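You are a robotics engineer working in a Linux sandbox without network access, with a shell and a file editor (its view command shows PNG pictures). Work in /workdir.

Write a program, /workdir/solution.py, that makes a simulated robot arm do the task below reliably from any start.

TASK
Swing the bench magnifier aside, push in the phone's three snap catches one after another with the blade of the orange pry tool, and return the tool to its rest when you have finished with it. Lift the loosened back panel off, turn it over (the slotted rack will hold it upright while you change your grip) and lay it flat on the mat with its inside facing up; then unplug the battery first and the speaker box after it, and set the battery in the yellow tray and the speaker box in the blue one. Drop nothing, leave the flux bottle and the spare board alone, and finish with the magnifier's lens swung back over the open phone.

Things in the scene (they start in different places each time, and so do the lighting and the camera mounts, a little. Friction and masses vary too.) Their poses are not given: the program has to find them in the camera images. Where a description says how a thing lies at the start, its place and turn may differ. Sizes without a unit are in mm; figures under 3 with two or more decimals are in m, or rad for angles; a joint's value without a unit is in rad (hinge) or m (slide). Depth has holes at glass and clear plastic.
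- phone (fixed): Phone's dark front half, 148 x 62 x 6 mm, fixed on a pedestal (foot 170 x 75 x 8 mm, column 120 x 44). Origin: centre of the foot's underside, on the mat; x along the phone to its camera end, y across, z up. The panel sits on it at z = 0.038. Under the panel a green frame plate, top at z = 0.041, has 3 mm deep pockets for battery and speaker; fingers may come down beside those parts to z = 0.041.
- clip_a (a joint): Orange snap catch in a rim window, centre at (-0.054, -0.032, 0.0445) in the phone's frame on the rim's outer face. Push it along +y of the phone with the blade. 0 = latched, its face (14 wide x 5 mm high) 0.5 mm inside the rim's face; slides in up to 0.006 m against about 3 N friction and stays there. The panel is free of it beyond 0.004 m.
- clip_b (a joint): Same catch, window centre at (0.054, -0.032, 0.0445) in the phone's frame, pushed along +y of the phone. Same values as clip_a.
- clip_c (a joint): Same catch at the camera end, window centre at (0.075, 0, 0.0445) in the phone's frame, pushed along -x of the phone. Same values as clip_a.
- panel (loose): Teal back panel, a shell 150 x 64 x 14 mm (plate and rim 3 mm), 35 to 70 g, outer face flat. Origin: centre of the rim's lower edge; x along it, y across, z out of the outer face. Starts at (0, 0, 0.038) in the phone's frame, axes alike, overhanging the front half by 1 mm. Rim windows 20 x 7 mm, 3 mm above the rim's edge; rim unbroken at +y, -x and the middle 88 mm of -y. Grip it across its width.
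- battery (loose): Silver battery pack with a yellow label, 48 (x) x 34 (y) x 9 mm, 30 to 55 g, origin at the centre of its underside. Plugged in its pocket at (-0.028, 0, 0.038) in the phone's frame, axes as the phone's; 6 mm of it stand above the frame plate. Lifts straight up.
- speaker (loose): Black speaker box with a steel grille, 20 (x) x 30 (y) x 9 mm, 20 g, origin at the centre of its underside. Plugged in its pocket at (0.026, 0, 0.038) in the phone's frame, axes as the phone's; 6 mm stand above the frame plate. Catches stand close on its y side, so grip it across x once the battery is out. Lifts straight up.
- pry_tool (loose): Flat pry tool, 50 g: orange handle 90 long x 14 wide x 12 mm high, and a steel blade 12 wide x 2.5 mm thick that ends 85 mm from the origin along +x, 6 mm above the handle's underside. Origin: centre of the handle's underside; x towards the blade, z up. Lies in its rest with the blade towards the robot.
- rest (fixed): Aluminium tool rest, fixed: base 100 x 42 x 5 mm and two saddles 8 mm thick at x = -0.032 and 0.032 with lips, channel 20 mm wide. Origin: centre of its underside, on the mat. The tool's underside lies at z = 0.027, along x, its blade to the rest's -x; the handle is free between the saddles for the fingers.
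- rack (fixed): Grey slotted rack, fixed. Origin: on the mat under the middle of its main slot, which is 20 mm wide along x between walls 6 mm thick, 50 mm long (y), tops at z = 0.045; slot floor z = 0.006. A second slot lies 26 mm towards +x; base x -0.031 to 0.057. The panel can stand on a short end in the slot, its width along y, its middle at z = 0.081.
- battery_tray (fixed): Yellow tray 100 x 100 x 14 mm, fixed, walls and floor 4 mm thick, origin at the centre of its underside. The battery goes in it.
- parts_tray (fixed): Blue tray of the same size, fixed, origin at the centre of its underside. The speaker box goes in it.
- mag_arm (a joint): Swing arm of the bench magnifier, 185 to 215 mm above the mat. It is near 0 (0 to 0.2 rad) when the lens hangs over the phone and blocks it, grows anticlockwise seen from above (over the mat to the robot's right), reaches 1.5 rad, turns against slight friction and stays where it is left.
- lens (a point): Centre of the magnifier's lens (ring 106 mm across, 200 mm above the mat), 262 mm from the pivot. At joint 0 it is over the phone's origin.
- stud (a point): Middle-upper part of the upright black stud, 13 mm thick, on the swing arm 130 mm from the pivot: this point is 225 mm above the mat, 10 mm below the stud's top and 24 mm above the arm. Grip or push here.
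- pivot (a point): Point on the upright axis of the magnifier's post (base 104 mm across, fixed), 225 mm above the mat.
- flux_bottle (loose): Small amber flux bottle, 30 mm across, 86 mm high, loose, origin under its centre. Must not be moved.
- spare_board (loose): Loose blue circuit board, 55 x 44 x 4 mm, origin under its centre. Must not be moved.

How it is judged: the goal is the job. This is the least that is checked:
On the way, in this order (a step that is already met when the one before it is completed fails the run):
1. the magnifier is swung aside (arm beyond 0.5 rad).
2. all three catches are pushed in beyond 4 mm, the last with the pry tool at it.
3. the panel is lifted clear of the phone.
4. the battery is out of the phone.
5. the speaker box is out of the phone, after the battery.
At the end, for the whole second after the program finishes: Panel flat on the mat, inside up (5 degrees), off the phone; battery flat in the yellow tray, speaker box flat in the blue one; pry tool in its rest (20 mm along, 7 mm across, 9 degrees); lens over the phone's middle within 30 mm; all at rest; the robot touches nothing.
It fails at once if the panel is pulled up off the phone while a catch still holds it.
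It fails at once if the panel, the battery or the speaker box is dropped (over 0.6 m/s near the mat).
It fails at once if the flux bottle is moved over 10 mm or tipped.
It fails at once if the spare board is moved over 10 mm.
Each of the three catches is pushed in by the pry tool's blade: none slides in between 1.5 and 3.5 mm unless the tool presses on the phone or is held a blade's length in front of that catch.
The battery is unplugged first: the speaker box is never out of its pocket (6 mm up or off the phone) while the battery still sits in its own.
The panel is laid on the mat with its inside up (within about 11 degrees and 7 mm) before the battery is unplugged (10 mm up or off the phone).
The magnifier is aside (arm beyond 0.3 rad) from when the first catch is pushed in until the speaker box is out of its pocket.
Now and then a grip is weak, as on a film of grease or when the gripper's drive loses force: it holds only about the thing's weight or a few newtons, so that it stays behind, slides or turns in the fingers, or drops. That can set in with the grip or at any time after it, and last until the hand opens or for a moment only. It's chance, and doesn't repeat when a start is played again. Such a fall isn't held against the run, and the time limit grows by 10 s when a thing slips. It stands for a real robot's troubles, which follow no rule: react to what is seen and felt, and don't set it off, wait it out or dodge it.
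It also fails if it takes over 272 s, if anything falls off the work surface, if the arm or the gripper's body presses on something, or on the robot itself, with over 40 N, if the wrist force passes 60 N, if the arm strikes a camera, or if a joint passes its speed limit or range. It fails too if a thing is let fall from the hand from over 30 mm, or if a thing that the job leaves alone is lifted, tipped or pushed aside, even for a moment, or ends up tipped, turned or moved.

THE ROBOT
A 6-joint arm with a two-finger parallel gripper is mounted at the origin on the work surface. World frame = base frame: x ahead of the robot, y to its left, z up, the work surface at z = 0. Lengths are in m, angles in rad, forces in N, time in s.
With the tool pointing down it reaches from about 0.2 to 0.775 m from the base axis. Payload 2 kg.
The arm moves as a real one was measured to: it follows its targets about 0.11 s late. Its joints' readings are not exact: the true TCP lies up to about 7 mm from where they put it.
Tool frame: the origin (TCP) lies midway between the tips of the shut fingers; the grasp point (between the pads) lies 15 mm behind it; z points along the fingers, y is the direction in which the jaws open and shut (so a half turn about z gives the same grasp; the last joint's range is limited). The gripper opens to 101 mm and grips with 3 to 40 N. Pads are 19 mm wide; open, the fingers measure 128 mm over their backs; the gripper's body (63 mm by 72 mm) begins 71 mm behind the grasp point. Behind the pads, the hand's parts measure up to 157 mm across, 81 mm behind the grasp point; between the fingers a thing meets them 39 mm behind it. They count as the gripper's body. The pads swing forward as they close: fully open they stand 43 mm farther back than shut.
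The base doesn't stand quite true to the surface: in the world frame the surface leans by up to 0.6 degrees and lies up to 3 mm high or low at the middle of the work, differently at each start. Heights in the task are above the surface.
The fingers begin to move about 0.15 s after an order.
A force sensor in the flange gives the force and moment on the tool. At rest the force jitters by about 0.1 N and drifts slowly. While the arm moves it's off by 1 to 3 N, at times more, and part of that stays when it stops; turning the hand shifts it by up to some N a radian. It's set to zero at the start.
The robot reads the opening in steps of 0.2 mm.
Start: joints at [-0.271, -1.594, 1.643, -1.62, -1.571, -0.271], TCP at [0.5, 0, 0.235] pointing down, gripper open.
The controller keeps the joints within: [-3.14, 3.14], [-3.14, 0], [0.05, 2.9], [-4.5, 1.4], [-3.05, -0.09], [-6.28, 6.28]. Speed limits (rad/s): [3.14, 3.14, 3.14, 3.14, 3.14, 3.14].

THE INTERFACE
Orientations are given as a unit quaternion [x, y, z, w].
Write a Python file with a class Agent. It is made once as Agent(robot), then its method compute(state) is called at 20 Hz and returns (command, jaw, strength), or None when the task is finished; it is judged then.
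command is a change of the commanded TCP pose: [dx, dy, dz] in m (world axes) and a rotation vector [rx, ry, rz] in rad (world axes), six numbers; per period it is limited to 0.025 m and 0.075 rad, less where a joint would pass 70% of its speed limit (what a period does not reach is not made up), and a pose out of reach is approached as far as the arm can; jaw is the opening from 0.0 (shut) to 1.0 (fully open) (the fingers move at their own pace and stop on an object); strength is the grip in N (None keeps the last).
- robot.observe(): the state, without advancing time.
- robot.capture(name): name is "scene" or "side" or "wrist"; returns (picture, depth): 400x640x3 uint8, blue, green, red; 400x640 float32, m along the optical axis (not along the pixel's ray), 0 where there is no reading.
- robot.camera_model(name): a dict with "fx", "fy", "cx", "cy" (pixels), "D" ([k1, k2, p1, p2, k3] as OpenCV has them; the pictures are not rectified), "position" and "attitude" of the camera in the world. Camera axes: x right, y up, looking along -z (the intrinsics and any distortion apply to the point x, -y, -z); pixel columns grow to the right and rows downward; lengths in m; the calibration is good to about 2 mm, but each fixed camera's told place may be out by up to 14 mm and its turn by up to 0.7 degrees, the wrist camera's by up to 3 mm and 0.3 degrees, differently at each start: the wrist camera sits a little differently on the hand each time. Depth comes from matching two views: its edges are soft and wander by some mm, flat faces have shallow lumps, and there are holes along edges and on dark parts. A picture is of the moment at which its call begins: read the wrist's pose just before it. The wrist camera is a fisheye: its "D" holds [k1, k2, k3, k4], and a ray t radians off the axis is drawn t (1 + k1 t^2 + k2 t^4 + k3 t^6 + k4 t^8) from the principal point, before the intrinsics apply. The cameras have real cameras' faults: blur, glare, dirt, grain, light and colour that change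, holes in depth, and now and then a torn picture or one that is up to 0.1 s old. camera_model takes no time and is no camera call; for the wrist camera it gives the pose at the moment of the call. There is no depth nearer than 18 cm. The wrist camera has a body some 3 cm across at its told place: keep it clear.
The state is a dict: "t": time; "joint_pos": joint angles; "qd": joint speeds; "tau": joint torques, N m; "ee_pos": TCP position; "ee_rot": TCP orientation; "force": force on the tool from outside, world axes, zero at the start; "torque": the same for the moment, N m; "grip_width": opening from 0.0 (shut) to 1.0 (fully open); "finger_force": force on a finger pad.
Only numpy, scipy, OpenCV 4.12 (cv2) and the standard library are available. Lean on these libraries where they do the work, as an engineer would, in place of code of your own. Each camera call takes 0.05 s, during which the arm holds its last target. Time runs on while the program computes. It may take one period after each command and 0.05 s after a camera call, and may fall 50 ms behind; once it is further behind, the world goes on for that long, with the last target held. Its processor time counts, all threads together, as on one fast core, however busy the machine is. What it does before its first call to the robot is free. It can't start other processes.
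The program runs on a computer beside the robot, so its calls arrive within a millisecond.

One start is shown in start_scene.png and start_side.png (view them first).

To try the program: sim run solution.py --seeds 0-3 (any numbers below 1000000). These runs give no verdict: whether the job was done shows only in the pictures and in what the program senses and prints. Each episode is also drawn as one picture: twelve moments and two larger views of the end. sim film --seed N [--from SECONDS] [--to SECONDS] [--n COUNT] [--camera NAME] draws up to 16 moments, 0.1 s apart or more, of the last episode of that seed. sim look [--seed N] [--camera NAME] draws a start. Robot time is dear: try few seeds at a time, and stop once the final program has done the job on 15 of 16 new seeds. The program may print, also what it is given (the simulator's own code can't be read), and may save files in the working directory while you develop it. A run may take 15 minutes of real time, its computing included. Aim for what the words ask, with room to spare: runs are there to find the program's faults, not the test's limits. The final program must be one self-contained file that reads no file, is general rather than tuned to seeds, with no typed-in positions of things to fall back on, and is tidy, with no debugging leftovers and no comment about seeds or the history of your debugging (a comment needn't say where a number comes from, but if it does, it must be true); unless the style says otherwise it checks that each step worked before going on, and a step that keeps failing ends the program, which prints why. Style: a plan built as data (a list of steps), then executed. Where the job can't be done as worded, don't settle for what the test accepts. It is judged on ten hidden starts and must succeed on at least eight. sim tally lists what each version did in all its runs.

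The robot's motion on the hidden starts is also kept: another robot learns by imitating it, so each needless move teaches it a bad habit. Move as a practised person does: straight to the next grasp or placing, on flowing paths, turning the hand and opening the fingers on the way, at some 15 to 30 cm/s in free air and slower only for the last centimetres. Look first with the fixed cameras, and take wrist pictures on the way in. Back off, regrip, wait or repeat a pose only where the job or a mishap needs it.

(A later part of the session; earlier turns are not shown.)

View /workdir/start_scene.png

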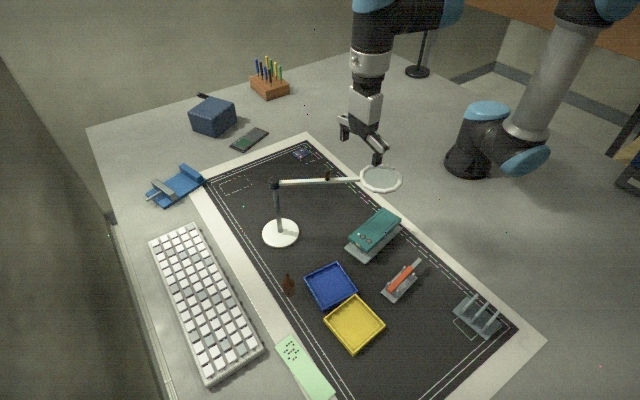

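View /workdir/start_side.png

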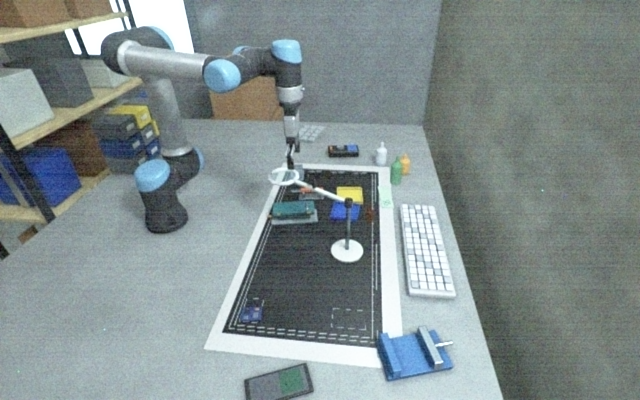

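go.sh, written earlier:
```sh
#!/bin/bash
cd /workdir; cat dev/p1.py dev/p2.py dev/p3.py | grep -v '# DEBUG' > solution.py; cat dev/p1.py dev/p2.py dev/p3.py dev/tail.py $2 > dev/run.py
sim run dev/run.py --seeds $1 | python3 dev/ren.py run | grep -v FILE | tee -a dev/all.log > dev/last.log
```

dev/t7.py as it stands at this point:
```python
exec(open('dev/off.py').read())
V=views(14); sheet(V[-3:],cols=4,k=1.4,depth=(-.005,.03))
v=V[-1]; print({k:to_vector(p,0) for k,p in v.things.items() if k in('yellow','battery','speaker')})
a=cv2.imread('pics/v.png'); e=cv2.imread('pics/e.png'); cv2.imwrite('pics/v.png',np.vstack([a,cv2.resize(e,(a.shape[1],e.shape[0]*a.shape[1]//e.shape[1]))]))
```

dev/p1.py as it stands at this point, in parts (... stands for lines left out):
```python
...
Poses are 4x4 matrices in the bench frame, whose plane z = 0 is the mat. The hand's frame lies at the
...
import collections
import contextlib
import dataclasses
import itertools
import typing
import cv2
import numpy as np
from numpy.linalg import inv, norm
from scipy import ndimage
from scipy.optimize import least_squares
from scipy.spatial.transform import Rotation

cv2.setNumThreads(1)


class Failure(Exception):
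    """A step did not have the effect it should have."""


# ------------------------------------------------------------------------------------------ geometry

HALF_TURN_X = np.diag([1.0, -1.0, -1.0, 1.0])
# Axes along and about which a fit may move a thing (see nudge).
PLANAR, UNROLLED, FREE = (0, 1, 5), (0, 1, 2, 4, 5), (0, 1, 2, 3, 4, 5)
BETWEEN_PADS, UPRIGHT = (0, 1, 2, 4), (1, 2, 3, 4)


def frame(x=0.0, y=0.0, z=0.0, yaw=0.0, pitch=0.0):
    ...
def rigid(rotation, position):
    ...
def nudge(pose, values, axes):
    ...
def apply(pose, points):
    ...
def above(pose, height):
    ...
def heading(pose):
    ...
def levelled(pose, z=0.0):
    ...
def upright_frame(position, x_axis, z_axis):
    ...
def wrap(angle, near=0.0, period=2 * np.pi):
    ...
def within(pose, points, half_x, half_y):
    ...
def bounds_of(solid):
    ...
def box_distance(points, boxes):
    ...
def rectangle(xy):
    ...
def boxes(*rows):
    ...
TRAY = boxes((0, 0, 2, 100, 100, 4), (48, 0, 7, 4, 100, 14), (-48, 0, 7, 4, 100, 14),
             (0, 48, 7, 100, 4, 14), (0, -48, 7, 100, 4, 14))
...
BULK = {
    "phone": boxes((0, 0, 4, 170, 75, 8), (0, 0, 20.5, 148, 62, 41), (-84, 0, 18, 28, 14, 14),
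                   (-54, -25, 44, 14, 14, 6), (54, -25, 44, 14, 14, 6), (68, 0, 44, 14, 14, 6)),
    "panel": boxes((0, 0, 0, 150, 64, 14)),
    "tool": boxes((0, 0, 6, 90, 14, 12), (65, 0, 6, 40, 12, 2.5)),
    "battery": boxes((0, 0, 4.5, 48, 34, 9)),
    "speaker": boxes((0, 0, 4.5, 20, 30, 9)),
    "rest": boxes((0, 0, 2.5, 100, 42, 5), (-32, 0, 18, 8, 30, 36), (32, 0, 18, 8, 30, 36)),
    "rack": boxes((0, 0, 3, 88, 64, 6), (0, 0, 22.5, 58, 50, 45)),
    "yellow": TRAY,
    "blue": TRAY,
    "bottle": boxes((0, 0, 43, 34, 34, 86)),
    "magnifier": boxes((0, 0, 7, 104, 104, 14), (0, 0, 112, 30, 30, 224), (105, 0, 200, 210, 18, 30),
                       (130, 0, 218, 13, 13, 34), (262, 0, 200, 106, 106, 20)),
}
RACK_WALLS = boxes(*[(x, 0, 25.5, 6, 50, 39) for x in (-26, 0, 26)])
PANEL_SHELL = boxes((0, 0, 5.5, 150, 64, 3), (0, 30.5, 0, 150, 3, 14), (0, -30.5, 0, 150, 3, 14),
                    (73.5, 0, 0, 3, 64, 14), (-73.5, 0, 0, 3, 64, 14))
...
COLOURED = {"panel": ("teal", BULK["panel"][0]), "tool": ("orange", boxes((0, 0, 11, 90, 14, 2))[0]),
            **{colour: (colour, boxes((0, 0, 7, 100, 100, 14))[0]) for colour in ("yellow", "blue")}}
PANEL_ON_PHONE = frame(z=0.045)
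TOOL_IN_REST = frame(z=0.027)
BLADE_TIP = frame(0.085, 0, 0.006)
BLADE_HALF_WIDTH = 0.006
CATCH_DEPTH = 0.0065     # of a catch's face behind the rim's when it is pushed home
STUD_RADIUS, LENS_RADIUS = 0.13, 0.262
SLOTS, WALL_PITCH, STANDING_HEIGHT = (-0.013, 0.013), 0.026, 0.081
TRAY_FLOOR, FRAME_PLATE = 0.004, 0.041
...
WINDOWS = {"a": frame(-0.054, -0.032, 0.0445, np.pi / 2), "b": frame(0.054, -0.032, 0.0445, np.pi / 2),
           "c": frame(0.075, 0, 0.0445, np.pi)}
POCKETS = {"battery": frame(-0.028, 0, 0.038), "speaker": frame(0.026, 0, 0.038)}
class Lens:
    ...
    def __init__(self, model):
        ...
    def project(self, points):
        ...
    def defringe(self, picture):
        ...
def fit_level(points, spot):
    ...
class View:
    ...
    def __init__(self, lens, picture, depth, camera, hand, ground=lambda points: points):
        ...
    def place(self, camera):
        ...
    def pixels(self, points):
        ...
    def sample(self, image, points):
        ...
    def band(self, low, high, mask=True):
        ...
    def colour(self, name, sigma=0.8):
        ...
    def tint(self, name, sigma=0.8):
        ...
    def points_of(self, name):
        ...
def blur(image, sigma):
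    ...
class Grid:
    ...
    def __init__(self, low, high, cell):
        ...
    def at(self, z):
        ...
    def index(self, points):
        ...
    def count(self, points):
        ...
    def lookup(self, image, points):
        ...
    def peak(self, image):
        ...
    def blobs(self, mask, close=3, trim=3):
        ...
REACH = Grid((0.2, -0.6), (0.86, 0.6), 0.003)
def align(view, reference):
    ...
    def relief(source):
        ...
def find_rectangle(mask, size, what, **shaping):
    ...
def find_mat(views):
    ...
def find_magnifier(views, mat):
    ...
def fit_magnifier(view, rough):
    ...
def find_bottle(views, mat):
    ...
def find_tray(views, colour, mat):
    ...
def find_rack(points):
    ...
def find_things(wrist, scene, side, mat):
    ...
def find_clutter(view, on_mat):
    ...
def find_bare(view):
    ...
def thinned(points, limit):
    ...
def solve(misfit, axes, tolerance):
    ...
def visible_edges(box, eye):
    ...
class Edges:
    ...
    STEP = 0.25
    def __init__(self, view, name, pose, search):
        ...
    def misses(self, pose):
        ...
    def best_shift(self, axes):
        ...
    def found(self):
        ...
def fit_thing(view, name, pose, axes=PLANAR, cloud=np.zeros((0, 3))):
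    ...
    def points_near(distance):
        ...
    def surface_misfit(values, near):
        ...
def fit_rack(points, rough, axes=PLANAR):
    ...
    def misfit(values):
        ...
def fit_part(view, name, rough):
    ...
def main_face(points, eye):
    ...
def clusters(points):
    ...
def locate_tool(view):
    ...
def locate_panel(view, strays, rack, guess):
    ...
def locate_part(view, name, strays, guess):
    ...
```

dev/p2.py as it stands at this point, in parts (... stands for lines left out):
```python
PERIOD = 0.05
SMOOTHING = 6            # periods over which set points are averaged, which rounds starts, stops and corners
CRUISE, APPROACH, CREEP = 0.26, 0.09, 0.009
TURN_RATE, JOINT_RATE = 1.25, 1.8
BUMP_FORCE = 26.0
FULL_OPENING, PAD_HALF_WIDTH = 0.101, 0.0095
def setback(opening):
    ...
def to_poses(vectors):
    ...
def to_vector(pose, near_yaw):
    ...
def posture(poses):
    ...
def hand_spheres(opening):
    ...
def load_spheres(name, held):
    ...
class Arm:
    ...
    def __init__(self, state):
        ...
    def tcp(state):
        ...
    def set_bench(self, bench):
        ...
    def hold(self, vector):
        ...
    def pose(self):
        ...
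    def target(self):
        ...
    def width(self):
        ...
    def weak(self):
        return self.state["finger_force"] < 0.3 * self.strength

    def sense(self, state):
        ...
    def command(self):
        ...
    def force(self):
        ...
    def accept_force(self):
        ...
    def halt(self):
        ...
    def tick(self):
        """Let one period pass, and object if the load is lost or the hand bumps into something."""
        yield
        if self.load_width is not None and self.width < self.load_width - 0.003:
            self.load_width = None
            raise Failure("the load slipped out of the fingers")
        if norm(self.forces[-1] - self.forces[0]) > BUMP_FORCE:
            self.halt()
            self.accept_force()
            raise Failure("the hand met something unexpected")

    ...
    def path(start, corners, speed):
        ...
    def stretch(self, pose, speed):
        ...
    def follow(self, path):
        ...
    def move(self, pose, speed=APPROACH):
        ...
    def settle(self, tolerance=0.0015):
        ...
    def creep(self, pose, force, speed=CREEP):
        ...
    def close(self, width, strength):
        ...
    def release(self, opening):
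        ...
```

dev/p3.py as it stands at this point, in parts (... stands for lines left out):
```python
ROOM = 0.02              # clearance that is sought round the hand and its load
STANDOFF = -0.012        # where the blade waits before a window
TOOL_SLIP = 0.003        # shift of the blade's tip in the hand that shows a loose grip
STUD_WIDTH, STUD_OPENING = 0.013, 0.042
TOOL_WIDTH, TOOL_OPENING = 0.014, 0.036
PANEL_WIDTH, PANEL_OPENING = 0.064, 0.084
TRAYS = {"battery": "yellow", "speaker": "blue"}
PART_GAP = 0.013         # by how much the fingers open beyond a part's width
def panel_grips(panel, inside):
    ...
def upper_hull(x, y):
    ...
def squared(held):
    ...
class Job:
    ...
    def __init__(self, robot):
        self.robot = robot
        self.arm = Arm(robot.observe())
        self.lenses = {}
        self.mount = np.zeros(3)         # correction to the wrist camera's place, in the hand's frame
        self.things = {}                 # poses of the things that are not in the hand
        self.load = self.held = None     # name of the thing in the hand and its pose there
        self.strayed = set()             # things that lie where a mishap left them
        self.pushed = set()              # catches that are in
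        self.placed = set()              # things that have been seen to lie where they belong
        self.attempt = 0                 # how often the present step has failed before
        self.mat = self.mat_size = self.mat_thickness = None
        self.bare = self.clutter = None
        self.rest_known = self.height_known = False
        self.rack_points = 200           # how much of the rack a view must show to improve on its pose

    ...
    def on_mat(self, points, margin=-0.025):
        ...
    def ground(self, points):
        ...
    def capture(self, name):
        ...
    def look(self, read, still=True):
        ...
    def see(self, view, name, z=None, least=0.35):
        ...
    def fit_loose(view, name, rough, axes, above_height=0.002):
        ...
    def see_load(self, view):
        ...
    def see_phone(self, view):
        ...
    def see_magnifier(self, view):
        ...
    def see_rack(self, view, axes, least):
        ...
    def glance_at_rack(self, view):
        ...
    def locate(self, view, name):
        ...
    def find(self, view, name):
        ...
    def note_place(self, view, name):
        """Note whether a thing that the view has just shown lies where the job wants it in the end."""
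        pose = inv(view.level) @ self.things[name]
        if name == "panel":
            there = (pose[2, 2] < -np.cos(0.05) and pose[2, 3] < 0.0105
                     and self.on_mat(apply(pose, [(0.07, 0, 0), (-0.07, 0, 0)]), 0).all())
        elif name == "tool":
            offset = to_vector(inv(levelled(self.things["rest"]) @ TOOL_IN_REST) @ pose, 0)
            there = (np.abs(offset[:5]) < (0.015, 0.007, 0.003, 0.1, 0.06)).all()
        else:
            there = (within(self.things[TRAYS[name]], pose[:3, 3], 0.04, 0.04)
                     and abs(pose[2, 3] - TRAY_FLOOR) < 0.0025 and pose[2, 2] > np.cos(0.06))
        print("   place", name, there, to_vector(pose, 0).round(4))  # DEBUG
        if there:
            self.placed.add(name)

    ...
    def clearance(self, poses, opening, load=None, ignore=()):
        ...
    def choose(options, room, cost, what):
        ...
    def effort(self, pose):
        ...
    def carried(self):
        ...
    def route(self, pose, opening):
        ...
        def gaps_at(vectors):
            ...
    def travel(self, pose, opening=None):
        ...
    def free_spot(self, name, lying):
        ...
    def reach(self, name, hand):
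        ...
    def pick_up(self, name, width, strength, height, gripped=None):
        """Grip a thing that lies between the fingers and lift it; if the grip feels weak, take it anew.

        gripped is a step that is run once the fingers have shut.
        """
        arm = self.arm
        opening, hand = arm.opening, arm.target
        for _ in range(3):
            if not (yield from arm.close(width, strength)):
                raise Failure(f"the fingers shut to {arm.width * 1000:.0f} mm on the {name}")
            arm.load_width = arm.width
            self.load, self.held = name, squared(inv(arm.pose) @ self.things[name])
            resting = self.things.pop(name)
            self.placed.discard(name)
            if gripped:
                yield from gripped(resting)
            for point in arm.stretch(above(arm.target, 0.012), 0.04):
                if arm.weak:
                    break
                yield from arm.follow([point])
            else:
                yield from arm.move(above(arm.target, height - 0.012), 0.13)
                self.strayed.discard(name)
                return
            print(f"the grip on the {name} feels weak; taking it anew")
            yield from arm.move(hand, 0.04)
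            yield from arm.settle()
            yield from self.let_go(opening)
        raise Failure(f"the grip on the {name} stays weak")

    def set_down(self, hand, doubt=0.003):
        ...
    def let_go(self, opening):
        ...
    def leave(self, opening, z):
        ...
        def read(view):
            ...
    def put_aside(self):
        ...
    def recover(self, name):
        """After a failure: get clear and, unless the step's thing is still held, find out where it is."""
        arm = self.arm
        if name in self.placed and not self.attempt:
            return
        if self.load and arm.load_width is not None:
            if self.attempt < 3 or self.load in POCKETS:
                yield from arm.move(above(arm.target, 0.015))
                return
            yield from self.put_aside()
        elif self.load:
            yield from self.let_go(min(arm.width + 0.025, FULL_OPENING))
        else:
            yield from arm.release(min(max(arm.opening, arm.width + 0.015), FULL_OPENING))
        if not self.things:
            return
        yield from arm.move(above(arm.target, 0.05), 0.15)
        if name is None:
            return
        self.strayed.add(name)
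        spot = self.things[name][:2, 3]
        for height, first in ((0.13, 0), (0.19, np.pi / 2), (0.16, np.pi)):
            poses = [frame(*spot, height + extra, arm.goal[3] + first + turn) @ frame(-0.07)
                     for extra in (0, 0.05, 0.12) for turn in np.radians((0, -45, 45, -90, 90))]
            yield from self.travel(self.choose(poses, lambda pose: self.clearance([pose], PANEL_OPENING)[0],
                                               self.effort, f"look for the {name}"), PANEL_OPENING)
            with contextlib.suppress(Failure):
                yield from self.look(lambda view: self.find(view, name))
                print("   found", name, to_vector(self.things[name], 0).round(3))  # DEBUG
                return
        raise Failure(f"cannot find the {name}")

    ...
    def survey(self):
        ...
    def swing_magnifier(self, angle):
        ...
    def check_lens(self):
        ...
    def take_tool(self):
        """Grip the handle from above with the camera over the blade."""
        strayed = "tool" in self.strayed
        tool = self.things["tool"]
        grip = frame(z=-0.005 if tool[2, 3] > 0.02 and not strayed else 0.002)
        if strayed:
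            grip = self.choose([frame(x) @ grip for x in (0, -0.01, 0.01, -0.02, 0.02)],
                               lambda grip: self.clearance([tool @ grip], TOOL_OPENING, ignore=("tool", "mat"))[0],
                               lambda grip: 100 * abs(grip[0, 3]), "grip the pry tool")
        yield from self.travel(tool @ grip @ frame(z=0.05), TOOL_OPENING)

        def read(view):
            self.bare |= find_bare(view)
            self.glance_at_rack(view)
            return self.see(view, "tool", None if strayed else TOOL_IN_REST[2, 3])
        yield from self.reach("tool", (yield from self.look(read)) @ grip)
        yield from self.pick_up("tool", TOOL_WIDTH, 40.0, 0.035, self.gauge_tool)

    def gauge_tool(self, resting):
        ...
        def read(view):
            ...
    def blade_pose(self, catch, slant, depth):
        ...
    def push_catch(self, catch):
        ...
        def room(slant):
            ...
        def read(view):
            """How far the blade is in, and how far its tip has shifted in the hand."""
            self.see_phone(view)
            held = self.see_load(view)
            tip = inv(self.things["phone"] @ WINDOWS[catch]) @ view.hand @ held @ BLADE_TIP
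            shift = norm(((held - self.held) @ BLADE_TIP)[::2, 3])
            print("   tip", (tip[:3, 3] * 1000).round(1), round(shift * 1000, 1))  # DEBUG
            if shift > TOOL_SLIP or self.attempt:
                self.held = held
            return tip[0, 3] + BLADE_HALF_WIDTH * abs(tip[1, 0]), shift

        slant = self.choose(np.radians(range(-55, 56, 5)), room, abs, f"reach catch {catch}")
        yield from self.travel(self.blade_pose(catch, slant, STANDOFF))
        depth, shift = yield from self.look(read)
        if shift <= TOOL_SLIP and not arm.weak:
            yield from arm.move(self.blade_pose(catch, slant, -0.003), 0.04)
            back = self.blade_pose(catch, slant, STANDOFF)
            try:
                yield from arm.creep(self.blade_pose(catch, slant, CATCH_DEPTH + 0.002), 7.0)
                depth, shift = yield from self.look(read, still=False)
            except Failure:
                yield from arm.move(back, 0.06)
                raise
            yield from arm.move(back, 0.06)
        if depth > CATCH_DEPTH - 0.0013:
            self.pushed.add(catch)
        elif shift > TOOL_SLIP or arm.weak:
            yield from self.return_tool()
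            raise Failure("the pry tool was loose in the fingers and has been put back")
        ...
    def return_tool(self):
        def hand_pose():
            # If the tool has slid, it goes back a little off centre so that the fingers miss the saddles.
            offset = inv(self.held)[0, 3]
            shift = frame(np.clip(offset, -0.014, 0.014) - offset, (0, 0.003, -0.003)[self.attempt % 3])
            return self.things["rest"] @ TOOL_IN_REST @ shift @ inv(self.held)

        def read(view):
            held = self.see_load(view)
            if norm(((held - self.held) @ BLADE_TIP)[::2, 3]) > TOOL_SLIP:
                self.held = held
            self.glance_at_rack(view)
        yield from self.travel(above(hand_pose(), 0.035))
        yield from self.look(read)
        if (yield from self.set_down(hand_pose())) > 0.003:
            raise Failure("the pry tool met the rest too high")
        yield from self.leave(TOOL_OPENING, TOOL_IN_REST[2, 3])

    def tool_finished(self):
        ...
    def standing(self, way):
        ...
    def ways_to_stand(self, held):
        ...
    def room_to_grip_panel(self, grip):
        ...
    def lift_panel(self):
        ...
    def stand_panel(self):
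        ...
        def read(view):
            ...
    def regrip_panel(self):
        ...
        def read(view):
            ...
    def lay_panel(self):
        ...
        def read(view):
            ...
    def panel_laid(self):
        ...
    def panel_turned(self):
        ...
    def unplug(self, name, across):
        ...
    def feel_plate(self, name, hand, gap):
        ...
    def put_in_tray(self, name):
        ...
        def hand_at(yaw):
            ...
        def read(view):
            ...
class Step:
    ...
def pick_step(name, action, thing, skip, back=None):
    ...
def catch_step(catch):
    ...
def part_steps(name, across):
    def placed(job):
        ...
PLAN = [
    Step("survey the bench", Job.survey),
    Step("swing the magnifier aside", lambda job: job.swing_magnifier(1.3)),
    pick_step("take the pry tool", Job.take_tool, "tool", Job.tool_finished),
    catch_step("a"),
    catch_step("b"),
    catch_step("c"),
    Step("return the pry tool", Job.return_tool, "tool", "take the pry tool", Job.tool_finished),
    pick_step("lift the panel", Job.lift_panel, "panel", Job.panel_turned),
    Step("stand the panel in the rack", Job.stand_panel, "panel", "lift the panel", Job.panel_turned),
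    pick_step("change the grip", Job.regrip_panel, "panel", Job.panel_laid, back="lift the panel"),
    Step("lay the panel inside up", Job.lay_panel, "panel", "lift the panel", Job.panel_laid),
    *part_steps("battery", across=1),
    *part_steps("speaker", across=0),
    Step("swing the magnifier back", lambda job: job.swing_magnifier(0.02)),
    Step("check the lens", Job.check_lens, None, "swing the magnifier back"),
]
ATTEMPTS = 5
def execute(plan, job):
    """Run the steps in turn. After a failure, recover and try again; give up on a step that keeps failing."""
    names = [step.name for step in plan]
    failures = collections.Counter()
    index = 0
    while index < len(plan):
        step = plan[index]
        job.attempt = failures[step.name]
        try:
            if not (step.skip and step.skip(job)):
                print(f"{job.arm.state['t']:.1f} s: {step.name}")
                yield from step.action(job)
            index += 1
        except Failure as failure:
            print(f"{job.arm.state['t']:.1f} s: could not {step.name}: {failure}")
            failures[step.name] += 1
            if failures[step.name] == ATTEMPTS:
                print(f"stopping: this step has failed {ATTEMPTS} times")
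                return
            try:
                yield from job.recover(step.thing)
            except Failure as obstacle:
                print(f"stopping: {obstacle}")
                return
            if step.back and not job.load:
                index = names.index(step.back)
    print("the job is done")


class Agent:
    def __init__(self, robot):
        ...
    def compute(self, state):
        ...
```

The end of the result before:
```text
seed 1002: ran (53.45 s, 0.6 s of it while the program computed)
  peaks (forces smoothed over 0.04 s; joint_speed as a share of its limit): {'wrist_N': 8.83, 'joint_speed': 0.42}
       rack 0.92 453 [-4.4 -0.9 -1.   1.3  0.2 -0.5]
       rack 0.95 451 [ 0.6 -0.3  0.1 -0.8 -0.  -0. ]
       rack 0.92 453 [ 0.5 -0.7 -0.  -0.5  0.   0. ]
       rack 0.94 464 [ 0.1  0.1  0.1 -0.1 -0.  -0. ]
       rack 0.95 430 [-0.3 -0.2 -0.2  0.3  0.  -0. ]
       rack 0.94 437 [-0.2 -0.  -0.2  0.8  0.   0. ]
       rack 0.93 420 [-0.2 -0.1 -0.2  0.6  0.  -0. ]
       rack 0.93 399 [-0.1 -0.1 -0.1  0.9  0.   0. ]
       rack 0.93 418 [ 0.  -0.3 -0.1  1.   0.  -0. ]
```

```bash
cd /workdir; cat dev/last.log; export OMP_NUM_THREADS=1; python3 - <<'E'
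exec(open('dev/off.py').read())
V=views(1002); sheet(V[1:13],cols=4,k=1.4)
E
```

View /workdir/pics/v.png

```text
seed 1002: ran (53.45 s, 0.6 s of it while the program computed)
  peaks (forces smoothed over 0.04 s; joint_speed as a share of its limit): {'wrist_N': 8.83, 'joint_speed': 0.42}
  printed:
    0.0 s: survey the bench
       mat 0.002857279
    0.7 s: swing the magnifier aside
       travel 0.255 [ 0.55 -0.2   0.26 -0.91  0.    0.  ]
    5.2 s: take the pry tool
       travel 0.256 [0.46 0.17 0.07 3.   0.   0.  ]
       rack 0.92 453 [-4.4 -0.9 -1.   1.3  0.2 -0.5]
       see tool 1.0
       moved tool [ 3.2  5.7  0.  -2.9  0.   0. ]
       mount 0.6
    9.7 s: push catch a
       choose reach catch a 11 0.055
       travel 0.083 [ 0.42 -0.22  0.03  1.51  0.   -0.  ]
       see panel 0.78
       moved panel [ 3.5  0.9  0.  -0.6  0.   0. ]
       loose tool 1.0 0.98
       in hand [ 0.4 -0.3  0.3  0.   0.2 -0. ]
       tip [-13.    2.9  -0.6] 0.4
       see panel 0.8
       moved panel [-0.4 -0.7  0.  -0.1  0.   0. ]
       loose tool 0.95 1.0
       in hand [-3.5 -0.2 -1.6  0.  -1.4  0. ]
       tip [ 5.  -0.6  0.5] 3.7
       travel 0.084 [0.45 0.17 0.06 2.94 0.04 0.  ]
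       loose tool 0.91 0.99
       in hand [-0.6  0.3 -0.1  0.  -0.   0. ]
       rack 0.95 451 [ 0.6 -0.3  0.1 -0.8 -0.  -0. ]
       down -5.7
       see tool 0.84
       moved tool [-1.1  0.7  0.  -0.7  0.   0. ]
       place tool True [0.456 0.164 0.027 2.936 0.    0.   ]
    18.6 s: could not push catch a: the pry tool was loose in the fingers and has been put back
    18.6 s: take the pry tool
       travel 0.072 [0.45 0.16 0.07 2.94 0.01 0.  ]
       rack 0.92 453 [ 0.5 -0.7 -0.  -0.5  0.   0. ]
       see tool 0.93
       moved tool [-0.3 -0.1  0.   0.2  0.   0. ]
    21.1 s: push catch a
       choose reach catch a 11 0.055
       travel 0.084 [ 0.42 -0.22  0.03  1.49  0.   -0.01]
       see panel 0.79
       moved panel [0.3 0.5 0.  0.2 0.  0. ]
       loose tool 0.98 0.96
       in hand [ 0.6 -0.2  0.6  0.  -0.   0. ]
       tip [-11.6   0.4   0.8] 0.9
       see panel 0.79
       moved panel [-0.3 -0.5  0.  -0.2  0.   0. ]
       loose tool 0.98 0.98
       in hand [-3.6 -0.  -1.6  0.  -1.2 -0. ]
       tip [ 4.7 -0.4  0.1] 3.7
       travel 0.084 [0.45 0.16 0.06 2.94 0.03 0.  ]
       loose tool 0.93 0.99
       in hand [-0.6  0.4 -0.1  0.   0.2  0. ]
       rack 0.94 464 [ 0.1  0.1  0.1 -0.1 -0.  -0. ]
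       down -1.3
       see tool 0.86
       moved tool [-2.4 -1.5  0.  -0.4  0.   0. ]
       place tool True [0.457 0.163 0.027 2.942 0.    0.   ]
    29.4 s: could not push catch a: the pry tool was loose in the fingers and has been put back
       choose look for the tool 0 0.055
       travel 0.13 [0.52 0.15 0.13 2.94 0.   0.  ]
       place tool True [ 0.457  0.171  0.029  2.932 -0.007  0.   ]
       found tool [0.457 0.171 0.029 2.932 0.002 0.003]
    30.7 s: take the pry tool
       choose grip the pry tool 0 0.018
       travel 0.123 [0.46 0.17 0.08 2.93 0.   0.  ]
       rack 0.95 430 [-0.3 -0.2 -0.2  0.3  0.  -0. ]
       loose tool 0.76 1.0
       moved tool [0.5 1.2 0.5 0.2 0.3 0. ]
    34.2 s: could not take the pry tool: the fingers shut to 9 mm on the tool
    34.2 s: take the pry tool
       choose grip the pry tool 0 0.019
       travel 0.081 [0.46 0.17 0.08 2.94 0.01 0.  ]
       rack 0.94 437 [-0.2 -0.  -0.2  0.8  0.   0. ]
       loose tool 0.76 0.98
       moved tool [-0.6  4.7 -0.2  1.8 -0.3 -0. ]
    37.5 s: could not take the pry tool: the fingers shut to 9 mm on the tool
       choose look for the tool 0 0.055
       travel 0.13 [0.52 0.15 0.13 2.97 0.   0.  ]
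       place tool True [0.457 0.166 0.029 2.965 0.002 0.   ]
       found tool [0.457 0.166 0.029 2.965 0.011 0.003]
    38.9 s: take the pry tool
       choose grip the pry tool 0 0.017
       travel 0.123 [0.46 0.17 0.08 2.97 0.01 0.  ]
       rack 0.93 420 [-0.2 -0.1 -0.2  0.6  0.  -0. ]
       loose tool 0.79 1.0
       moved tool [ 0.5  1.1  0.3  0.1 -0.6 -0. ]
    42.4 s: could not take the pry tool: the fingers shut to 9 mm on the tool
       choose look for the tool 0 0.055
       travel 0.13 [0.53 0.15 0.13 2.97 0.   0.  ]
       place tool True [0.458 0.165 0.029 2.972 0.005 0.   ]
       found tool [0.458 0.166 0.029 2.972 0.014 0.003]
    43.8 s: take the pry tool
       choose grip the pry tool 0 0.017
       travel 0.123 [0.46 0.17 0.08 2.97 0.01 0.  ]
       rack 0.93 399 [-0.1 -0.1 -0.1  0.9  0.   0. ]
       loose tool 0.78 0.98
       moved tool [ 0.6  0.7  0.1 -0.5 -0.5  0. ]
    47.3 s: could not take the pry tool: the fingers shut to 9 mm on the tool
       choose look for the tool 0 0.055
       travel 0.13 [0.53 0.15 0.13 2.96 0.   0.  ]
       place tool True [ 0.458  0.166  0.029  2.976 -0.002 -0.   ]
       found tool [0.458 0.166 0.029 2.976 0.007 0.003]
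    48.7 s: take the pry tool
       choose grip the pry tool 0 0.017
       travel 0.123 [0.46 0.17 0.08 2.98 0.01 0.  ]
       rack 0.93 418 [ 0.  -0.3 -0.1  1.   0.  -0. ]
       loose tool 0.76 1.0
       moved tool [ 0.6  0.8  0.3 -0.8  0.   0. ]
    52.1 s: could not take the pry tool: the fingers shut to 9 mm on the tool
    stopping: this step has failed 5 times
seed 1002 drawn, picture: /workdir/pics/film_94_1002.png
1 run
```

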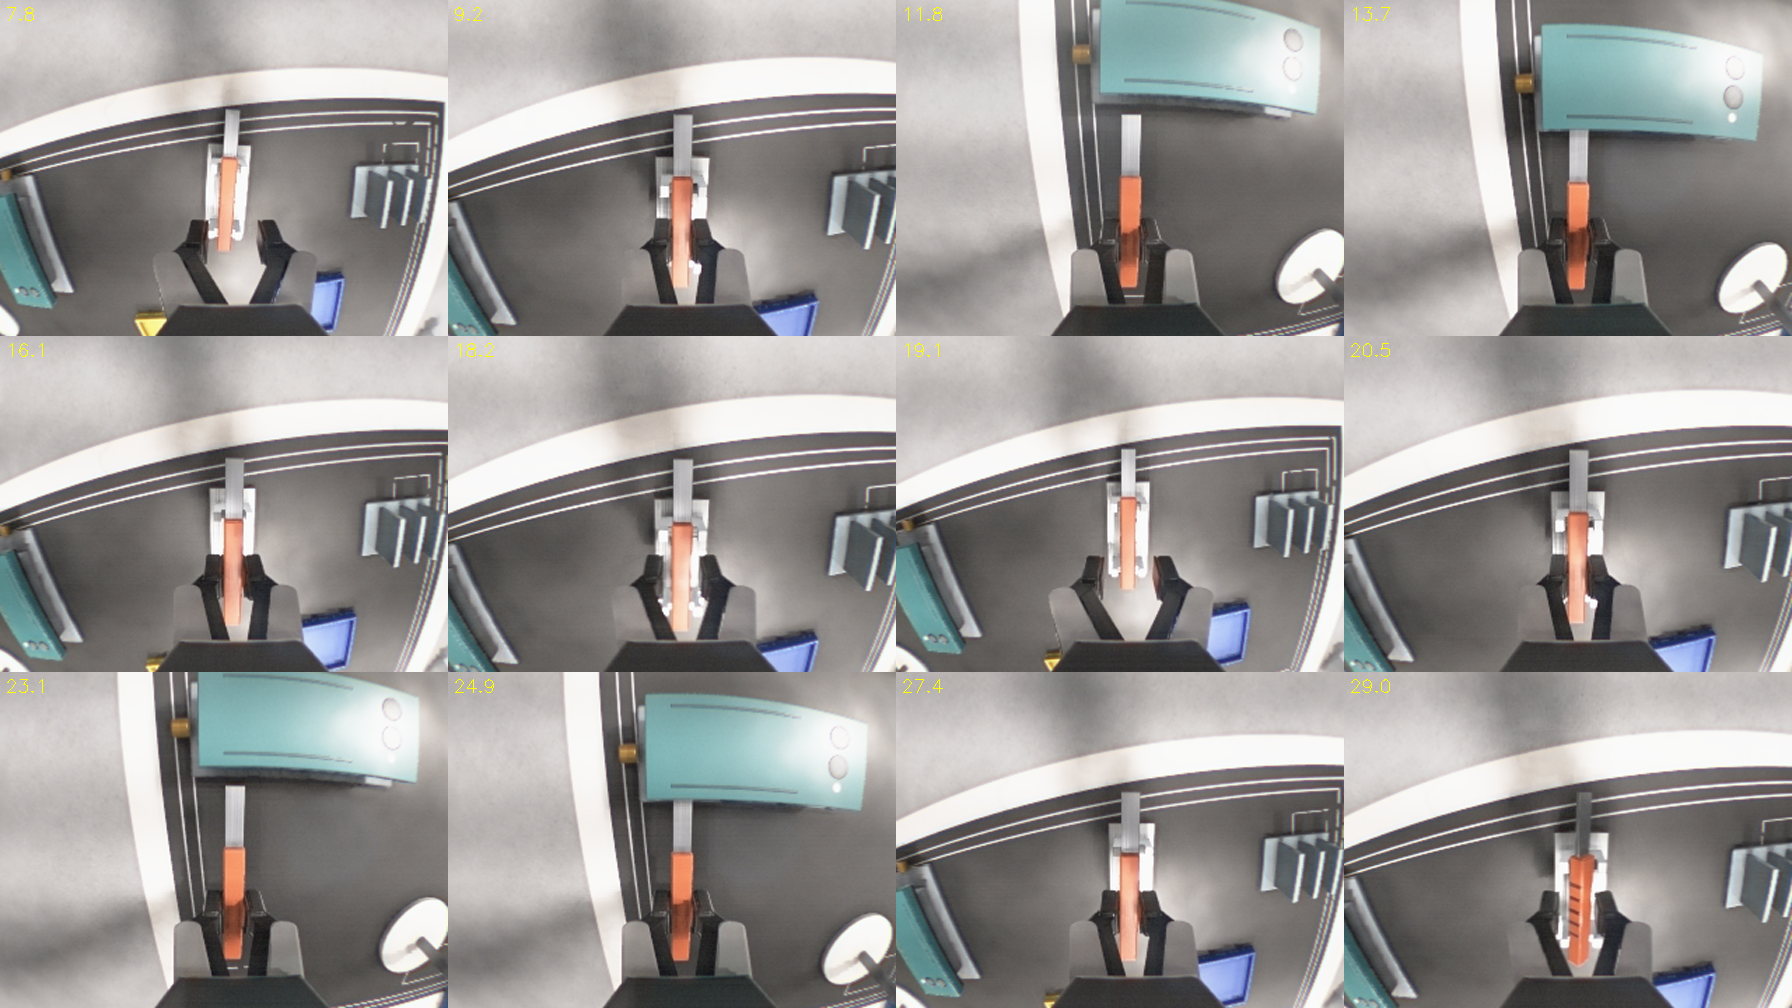

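```bash
cd /workdir; export OMP_NUM_THREADS=1; python3 - <<'E'
exec(open('dev/off.py').read())
L=logs(1002)
for a,b in ((8.8,9.8),(12.2,14),(16.6,18.4),(23.6,25.1),(27.9,29.3),(33,34.3)):
  print()
  for l in L[::2]:
    s=l[0]
    if a<s['t']<b: print('%.2f'%s['t'],s['ee_pos']*1e3,s['force'].round(1),'%.1f %.1f'%(s['grip_width']*101,s['finger_force']))
V=views(1002); print([round(v.t,1) for v in V])
ims=[cv2.resize(v.picture[110:270,260:390],None,fx=3,fy=3,interpolation=cv2.INTER_CUBIC) for v in V[11:16]]
cv2.imwrite('pics/v.png',np.hstack(ims))
for v in V[12:16]:
    T=inv(v.level)@v.things['tool']; P=apply(inv(levelled(T)),v.band(.02,.06)); P=P[(np.abs(P[:,0])<.02)&(np.abs(P[:,1])<.014)]
    print(v.t,[(y,round(np.median(P[np.abs(P[:,1]*1e3-y)<1,2])*1e3,1)) for y in range(-12,13,2) if (np.abs(P[:,1]*1e3-y)<1).sum()>2])
E
```

View /workdir/pics/v.png

```text

8.85 [454.47  164.755  22.575] [-7.   4.1 -0.2] 31.0 0.0
8.95 [454.522 164.749  22.567] [-7.1  4.2  0.5] 18.2 0.0
9.05 [454.821 164.801  22.875] [-7.3  4.2  4.5] 12.3 34.7
9.15 [454.761 164.766  22.91 ] [-6.8  4.4  2.3] 12.3 34.5
9.30 [454.542 164.775  22.956] [-7.3  4.1 -0.3] 12.3 34.6
9.40 [454.428 164.748  23.889] [-7.2  4.8 -0.6] 12.3 34.7
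9.50 [454.452 164.759  26.222] [-6.8  3.8 -1. ] 12.3 34.7
9.60 [454.489 164.743  29.994] [-7.7  3.3 -1.3] 12.3 34.7
9.70 [454.567 164.762  35.899] [-7.   4.1 -1.2] 12.3 34.7

12.25 [ 420.259 -211.68    36.167] [-2.1  3.9 -0.6] 12.3 34.7
12.35 [ 420.837 -209.317   36.322] [-2.2  4.3 -0.7] 12.3 34.7
12.45 [ 421.111 -207.781   36.382] [-1.6  5.  -0.6] 12.3 34.7
12.55 [ 421.232 -206.785   36.397] [-1.7  4.8 -0.7] 12.3 34.7
12.65 [ 421.3   -205.917   36.394] [-1.7  2.8 -0.3] 12.3 34.6
12.75 [ 421.338 -205.42    36.499] [-2.3  1.7 -0.7] 12.3 34.6
12.85 [ 421.39  -204.551   36.5  ] [-2.3  1.8 -1.1] 12.3 34.6
12.95 [ 421.457 -203.65    36.493] [-1.4  1.5 -0.7] 12.3 34.7
13.05 [ 421.521 -202.786   36.509] [-1.9  2.  -0.6] 12.3 34.7
13.15 [ 421.602 -201.89    36.498] [-1.7  2.6 -0.2] 12.3 34.6
13.25 [ 421.679 -200.772   36.432] [-1.6  4.4 -0.9] 13.5 12.0
13.35 [ 421.76  -199.861   36.43 ] [-2.3  4.  -0.8] 13.5 11.6
13.45 [ 421.793 -198.962   36.407] [-1.9  3.7 -0.4] 13.5 11.4
13.55 [ 421.854 -198.195   36.406] [-2.   3.6 -0.4] 13.5 11.2
13.65 [ 421.896 -197.67    36.403] [-1.7  3.8 -0.7] 13.5 11.1
13.80 [ 421.866 -197.617   36.386] [-2.3  4.7 -0.8] 13.5 11.1
13.90 [ 421.774 -199.059   36.376] [-1.8  5.1 -0.8] 13.5 11.1

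16.65 [451.245 165.916  37.563] [-7.2  4.4 -0.6] 13.5 11.1
16.75 [451.112 165.902  32.464] [-7.1  4.8 -0.6] 13.5 11.1
16.85 [451.082 165.894  29.299] [-6.7  4.5 -0.5] 13.5 11.1
16.95 [451.057 165.886  27.482] [-7.6  4.4 -0.6] 13.5 11.1
17.05 [451.068 165.898  26.447] [-6.8  4.4 -0.8] 13.5 11.1
17.15 [451.071 165.893  25.568] [-6.8  4.  -0.4] 13.5 11.1
17.25 [451.123 165.891  24.752] [-7.2  3.5  1.4] 13.5 11.4
17.35 [451.161 165.87   23.942] [-7.   3.6  0.8] 13.5 11.7
17.45 [451.169 165.88   23.081] [-7.4  4.1  0.8] 13.5 12.1
17.55 [451.151 165.861  22.204] [-7.2  3.4  1.5] 13.5 12.5
17.65 [451.146 165.867  21.351] [-7.2  3.7  1. ] 13.5 11.7
17.75 [451.14  165.861  20.48 ] [-7.   4.3  1.8] 13.5 11.6
17.85 [451.118 165.88   19.643] [-7.1  4.   1.4] 13.5 11.6
17.95 [451.116 165.857  19.01 ] [-7.   3.8  1.3] 13.5 11.6
18.05 [451.093 165.862  18.636] [-7.1  4.   1.1] 13.5 11.6
18.15 [451.103 165.856  18.532] [-7.2  3.8  1.2] 13.5 11.6
18.25 [451.001 165.893  18.443] [-7.   4.5 -0.2] 24.8 0.0

23.65 [ 420.816 -210.716   35.863] [-1.7  5.4 -0.4] 13.2 13.9
23.75 [ 420.991 -209.177   35.806] [-2.5  5.1 -0.8] 13.2 13.9
23.85 [ 421.069 -208.179   35.795] [-2.3  5.  -0.7] 13.2 13.9
23.95 [ 421.145 -207.282   35.787] [-1.6  4.9 -0.3] 13.2 13.9
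24.05 [ 421.197 -206.398   35.783] [-1.9  4.8 -0.7] 13.2 13.9
24.15 [ 421.249 -205.503   35.763] [-2.1  5.  -0.8] 13.2 13.9
24.25 [ 421.316 -204.632   35.779] [-1.9  5.1  0.1] 13.2 13.9
24.35 [ 421.368 -203.75    35.762] [-1.9  4.8 -0.5] 13.2 13.9
24.45 [ 421.435 -202.853   35.769] [-2.   5.6 -0.8] 13.2 13.9
24.55 [ 421.519 -202.135   35.815] [-2.2  4.2 -0.5] 13.2 13.8
24.65 [ 421.569 -201.269   35.821] [-2.1  3.6 -1.3] 13.2 13.6
24.75 [ 421.621 -200.379   35.813] [-1.6  4.3 -0.9] 13.2 13.4
24.85 [ 421.68  -199.611   35.815] [-1.7  4.1 -0.4] 13.2 13.2
24.95 [ 421.699 -199.093   35.79 ] [-1.7  4.3 -0.8] 13.2 13.1

27.95 [451.774 162.737  36.972] [-6.4  4.9 -0.2] 13.2 13.1
28.05 [451.657 162.717  31.888] [-6.3  4.8 -0.6] 13.2 13.1
28.15 [451.757 162.711  28.822] [-7.6  4.   1.6] 13.2 14.5
28.25 [451.74  162.707  27.025] [-7.4  4.2  2. ] 13.2 15.5
28.35 [451.75 162.7   26.  ] [-7.8  3.8  1.9] 13.5 13.9
28.45 [451.757 162.688  25.119] [-7.   3.3  1.7] 13.5 13.9
28.55 [451.748 162.684  24.246] [-7.2  3.5  1.7] 13.5 13.9
28.65 [451.75  162.677  23.382] [-7.   3.7  2.1] 13.5 13.9
28.75 [451.729 162.675  22.508] [-7.2  3.9  2.6] 13.5 13.9
28.85 [451.686 162.648  22.127] [-7.   4.3  0.4] 13.5 13.7
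28.95 [451.707 162.669  22.434] [-7.1  4.2  0.2] 18.7 0.1
29.10 [451.699 162.678  22.542] [-7.1  4.3 -0.2] 35.7 0.0
29.20 [451.601 162.658  24.189] [-7.4  4.6 -0.2] 35.9 0.0

33.05 [456.827 169.634  40.981] [-7.4  4.6  0.3] 35.9 0.0
33.15 [456.836 169.65   39.542] [-7.   4.4  0.8] 35.9 0.0
33.25 [456.824 169.631  38.062] [-6.9  4.7 -0.2] 35.9 0.0
33.35 [456.806 169.621  36.596] [-7.1  4.4  0. ] 35.9 0.0
33.45 [456.781 169.625  35.117] [-7.2  4.2  0.6] 35.9 0.0
33.55 [456.772 169.625  33.712] [-7.6  4.  -0.4] 35.9 0.0
33.65 [456.75  169.619  32.636] [-7.3  4.1  0.3] 35.9 0.0
33.75 [456.741 169.597  32.012] [-6.8  3.8  0.3] 35.9 0.0
33.85 [456.748 169.606  31.84 ] [-6.8  4.   0.3] 35.9 0.0
33.95 [456.77  169.613  31.847] [-6.7  4.2  0.1] 24.6 0.0
34.05 [456.764 169.595  31.821] [-6.9  4.1  2.4] 11.8 1.6
34.15 [457.078 169.471  32.225] [-7.9  2.6  6.5] 9.5 35.3
34.25 [457.009 169.441  32.301] [-6.5  3.   0.8] 9.5 34.6
[2.0, 7.8, 9.2, 11.8, 13.7, 16.1, 18.2, 19.1, 20.5, 23.1, 24.9, 27.4, 29.0, 30.7, 31.6, 34.9, 38.9, 39.8, 43.8, 44.6, 48.7, 49.5]
29.0 [(-12, np.float64(30.2)), (-10, np.float64(34.1)), (-8, np.float64(38.6)), (-6, np.float64(40.3)), (-4, np.float64(42.4)), (-2, np.float64(44.0)), (0, np.float64(43.9)), (2, np.float64(42.7)), (4, np.float64(40.9)), (6, np.float64(36.5)), (12, np.float64(23.0))]
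30.7 [(-12, np.float64(39.0)), (-10, np.float64(41.2)), (-8, np.float64(41.0)), (-6, np.float64(41.0)), (-4, np.float64(41.4)), (-2, np.float64(39.4)), (0, np.float64(37.0))]
31.6 [(-6, np.float64(23.7)), (-4, np.float64(37.5)), (-2, np.float64(40.9)), (0, np.float64(41.4)), (2, np.float64(41.4)), (4, np.float64(40.9)), (6, np.float64(38.3)), (8, np.float64(29.8))]
34.85 [(0, np.float64(38.3)), (2, np.float64(41.0)), (4, np.float64(41.2)), (6, np.float64(41.1)), (8, np.float64(41.1)), (10, np.float64(39.0)), (12, np.float64(32.8))]
```

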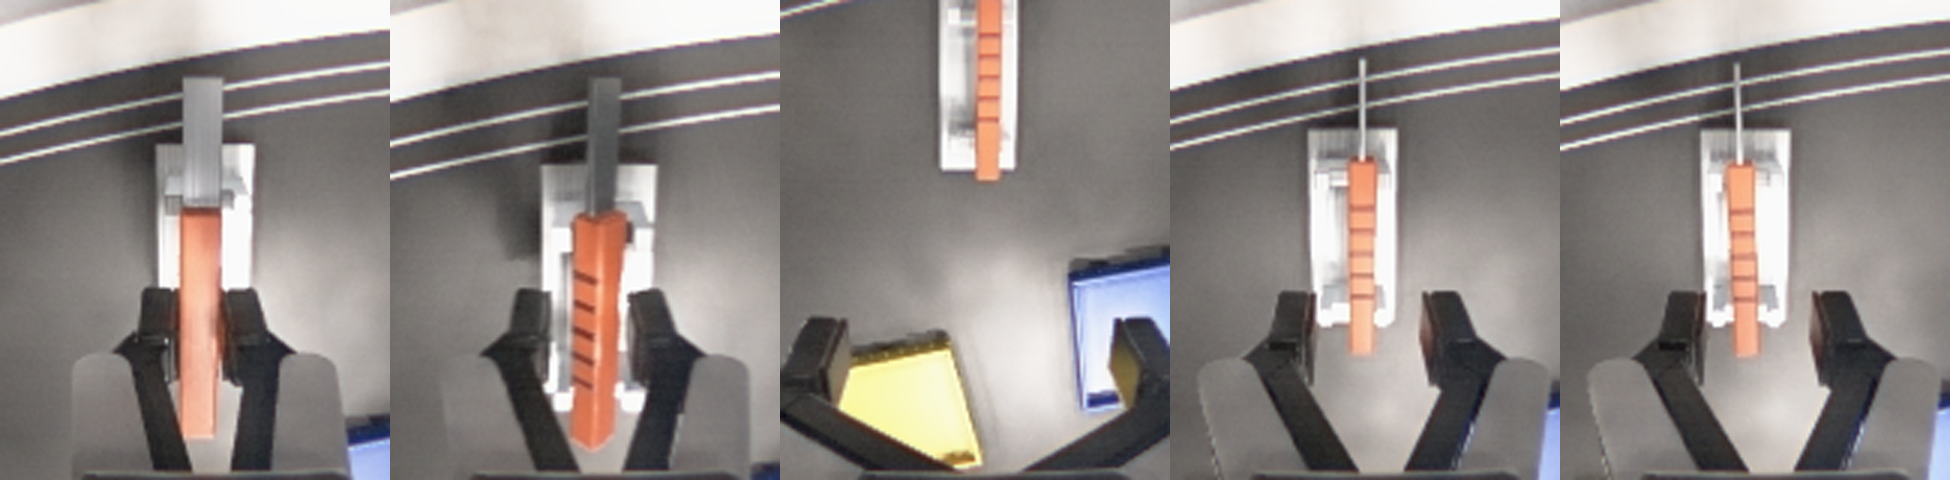

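```bash
cd /workdir; export OMP_NUM_THREADS=1; python3 - <<'E'
exec(open('dev/off.py').read())
for s in [2,3,4,5,6,7,8,9,10,11,12,13,14,27,1000,1002]:
    o=[]
    for load,g in itertools.groupby(logs(s),key=lambda l:l[4]):
        if load:
            g=list(g); f=np.array([l[0]['finger_force'] for l in g]); o.append('%s %.0f[%.0f..%.0f]'%(load[:3],np.median(f),f.min(),f.max())+(' low %.1fs'%(.05*(f<18).sum()) if (f<18).any() else ''))
    print(s,' | '.join(o))
E
```

```text
2 too 35[35..36] | pan 39[39..39] | pan 38[36..38] | bat 28[28..28] | spe 26[25..26]
3 too 35[34..35] | pan 39[38..39] | pan 38[36..38] | bat 27[26..27] | spe 26[26..27]
4 too 35[35..36] | pan 41[41..41] | pan 39[38..39] | bat 27[27..27] | spe 27[27..27]
5 too 35[35..35] | pan 40[40..40] | pan 38[37..38] | bat 27[27..27] | spe 26[26..26]
6 too 35[35..35] | pan 38[38..39] | pan 38[35..38] | bat 28[26..28] | spe 26[26..27]
7 too 35[35..35] | pan 39[39..40] | pan 38[37..38] | bat 27[27..27] | spe 26[26..27]
8 too 35[35..35] | pan 10[10..38] low 0.5s | pan 39[38..39] | pan 38[36..38] | bat 27[26..28] | spe 26[26..26]
9 too 35[35..35] | pan 39[39..40] | pan 38[37..38] | bat 27[27..27] | spe 27[27..27]
10 too 35[35..36] | pan 40[40..40] | pan 39[39..39] | bat 28[26..28] | spe 26[26..27]
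11 too 35[35..36] | too 35[35..35] | pan 39[39..40] | pan 38[38..39] | bat 27[27..27] | spe 26[26..27]
12 too 35[35..36] | pan 39[39..39] | pan 38[36..38] | bat 28[26..28] | spe 26[26..27]
13 too 35[0..35] low 0.4s | too 20[6..35] low 0.1s | too 35[35..35] | pan 40[0..40] low 0.4s | pan 39[39..39] | pan 38[36..39] | bat 28[0..28] low 0.4s | spe 27[0..27] low 0.4s | spe 27[27..28]
14 too 35[0..35] low 0.4s | too 42[5..42] low 0.1s | too 35[35..35] | pan 39[0..39] low 0.4s | pan 45[6..45] low 0.1s | pan 38[35..39] | bat 27[0..27] low 0.4s | spe 26[0..27] low 0.4s
27 too 36[36..36] | pan 40[40..40] | pan 38[37..38] | bat 27[27..27] | spe 26[26..27]
1000 too 35[35..35] | pan 39[39..39] | pan 38[36..38] | bat 28[26..28] | spe 26[26..26]
1002 too 12[11..35] low 4.7s | too 14[13..35] low 6.6s
```

```bash
cd /workdir; python3 - <<'E'
def rep(a,b,n=1):
    global p
    assert p.count(a)==n,(a,p.count(a))
    p=p.replace(a,b)
p=open('dev/p1.py').read()
rep('''    """A step did not have the effect it should have."""
''','''    """A step did not have the effect it should have."""


class Slip(Failure):
    """A grip did not hold; nothing was wrong with the aim."""
''')
open('dev/p1.py','w').write(p)
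p=open('dev/p2.py').read()
rep("< 0.3 * self.strength","< 0.6 * self.strength")
rep('raise Failure("the load slipped','raise Slip("the load slipped')
open('dev/p2.py','w').write(p)
p=open('dev/p3.py').read()
rep('raise Failure(f"the grip on the {name} stays weak")','raise Slip(f"the grip on the {name} stays weak")')
rep('raise Failure("the pry tool was loose','raise Slip("the pry tool was loose')
rep("# how often the present step has failed before","# how often the present step has failed before, slips aside")
rep("if name in self.placed and not self.attempt:","if name in self.placed:")
rep('''        strayed = "tool" in self.strayed
''','''        strayed = "tool" in self.strayed and "tool" not in self.placed
        self.placed.discard("tool")
''')
rep("(0.015, 0.007, 0.003, 0.1, 0.06)","(0.015, 0.007, 0.0015, 0.1, 0.06)")
rep('''        def hand_pose():
''','''        def hand_pose(aside=0.0):
''')
rep('''            shift = frame(np.clip(offset, -0.014, 0.014) - offset, (0, 0.003, -0.003)[self.attempt % 3])
''','''            shift = frame(np.clip(offset, -0.014, 0.014) - offset, aside)
''')
rep('''        if (yield from self.set_down(hand_pose())) > 0.003:
            raise Failure("the pry tool met the rest too high")
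''','''        for aside in (0, 0.003, -0.003):
            if (yield from self.set_down(hand_pose(aside))) < 0.003:
                break
            print("the pry tool has met a lip of the rest")
        else:
            raise Failure("the pry tool does not go into its rest")
''')
rep("    failures = collections.Counter()\n","    failures, misses = collections.Counter(), collections.Counter()\n")
rep("job.attempt = failures[step.name]","job.attempt = misses[step.name]")
rep("            failures[step.name] += 1\n","            failures[step.name] += 1\n            misses[step.name] += not isinstance(failure, Slip)\n")
open('dev/p3.py','w').write(p)
E
bash dev/go.sh 1002,1000 dev/force.py; grep -E 'ran|peaks|could|job|weak|lip' dev/last.log;  sed -n '/lift the panel/,/lay the/p' dev/last.log | head -120
```

```text
seed 1002: ran (77.06 s, 1.51 s of it while the program computed)
  peaks (forces smoothed over 0.04 s; joint_speed as a share of its limit): {'wrist_N': 18.77, 'joint_speed': 0.53}
    23.0 s: could not push catch c: the pry tool was loose in the fingers and has been put back
    53.5 s: could not set the battery in the yellow tray: the load slipped out of the fingers
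    the grip on the battery feels weak; taking it anew
    the job is done
seed 1000: ran (67.21 s, 1.36 s of it while the program computed)
  peaks (forces smoothed over 0.04 s; joint_speed as a share of its limit): {'wrist_N': 16.89, 'joint_speed': 0.51}
    the grip on the panel feels weak; taking it anew
    the grip on the panel feels weak; taking it anew
    the job is done
    32.9 s: lift the panel
       choose grip the panel 3 0.055
       travel 0.068 [ 0.47 -0.09  0.07  3.07  0.53 -0.  ]
       see panel 0.83
       moved panel [ 0.5 -1.4  0.   0.2  0.   0. ]
    36.0 s: stand the panel in the rack
       choose stand the panel in the rack 0 0.055
       travel 0.128 [ 0.47  0.35  0.13  1.54 -1.04 -0.02]
       loose panel 0.62 0.98
       in hand [ 0.3  0.5  0.4  0.  -0.1 -0. ]
       rack 0.81 113 [-2.3  0.   0.3  0.   0.1  1. ]
       down 0.6
    41.1 s: change the grip
       choose grip the panel from inside 0 0.055
       loose panel 0.4 0.98
       standing [ 0.   0.2 -1.2 -0.   0.1  0. ]
    45.0 s: lay the panel inside up
    25.9 s: lift the panel
       choose grip the panel 4 0.055
       travel 0.068 [ 0.48 -0.1   0.07  2.98  0.64  0.  ]
       see panel 0.66
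       moved panel [-0.1 -0.4  0.   0.2  0.   0. ]
    the grip on the panel feels weak; taking it anew
    30.1 s: stand the panel in the rack
       choose stand the panel in the rack 0 0.055
       travel 0.127 [ 0.42  0.26  0.13  1.46 -0.92  0.02]
       loose panel 0.57 0.98
       in hand [ 2.6  0.1 -0.4  0.  -0.6  0. ]
       rack 0.8 128 [ 1.4  0.   1.1  0.  -0.6  0.3]
       down -1.8
    35.4 s: change the grip
       choose grip the panel from inside 0 0.055
       loose panel 0.5 0.97
       standing [ 0.   1.2  0.5 -0.   0.3 -0.2]
    the grip on the panel feels weak; taking it anew
    40.1 s: lay the panel inside up
```

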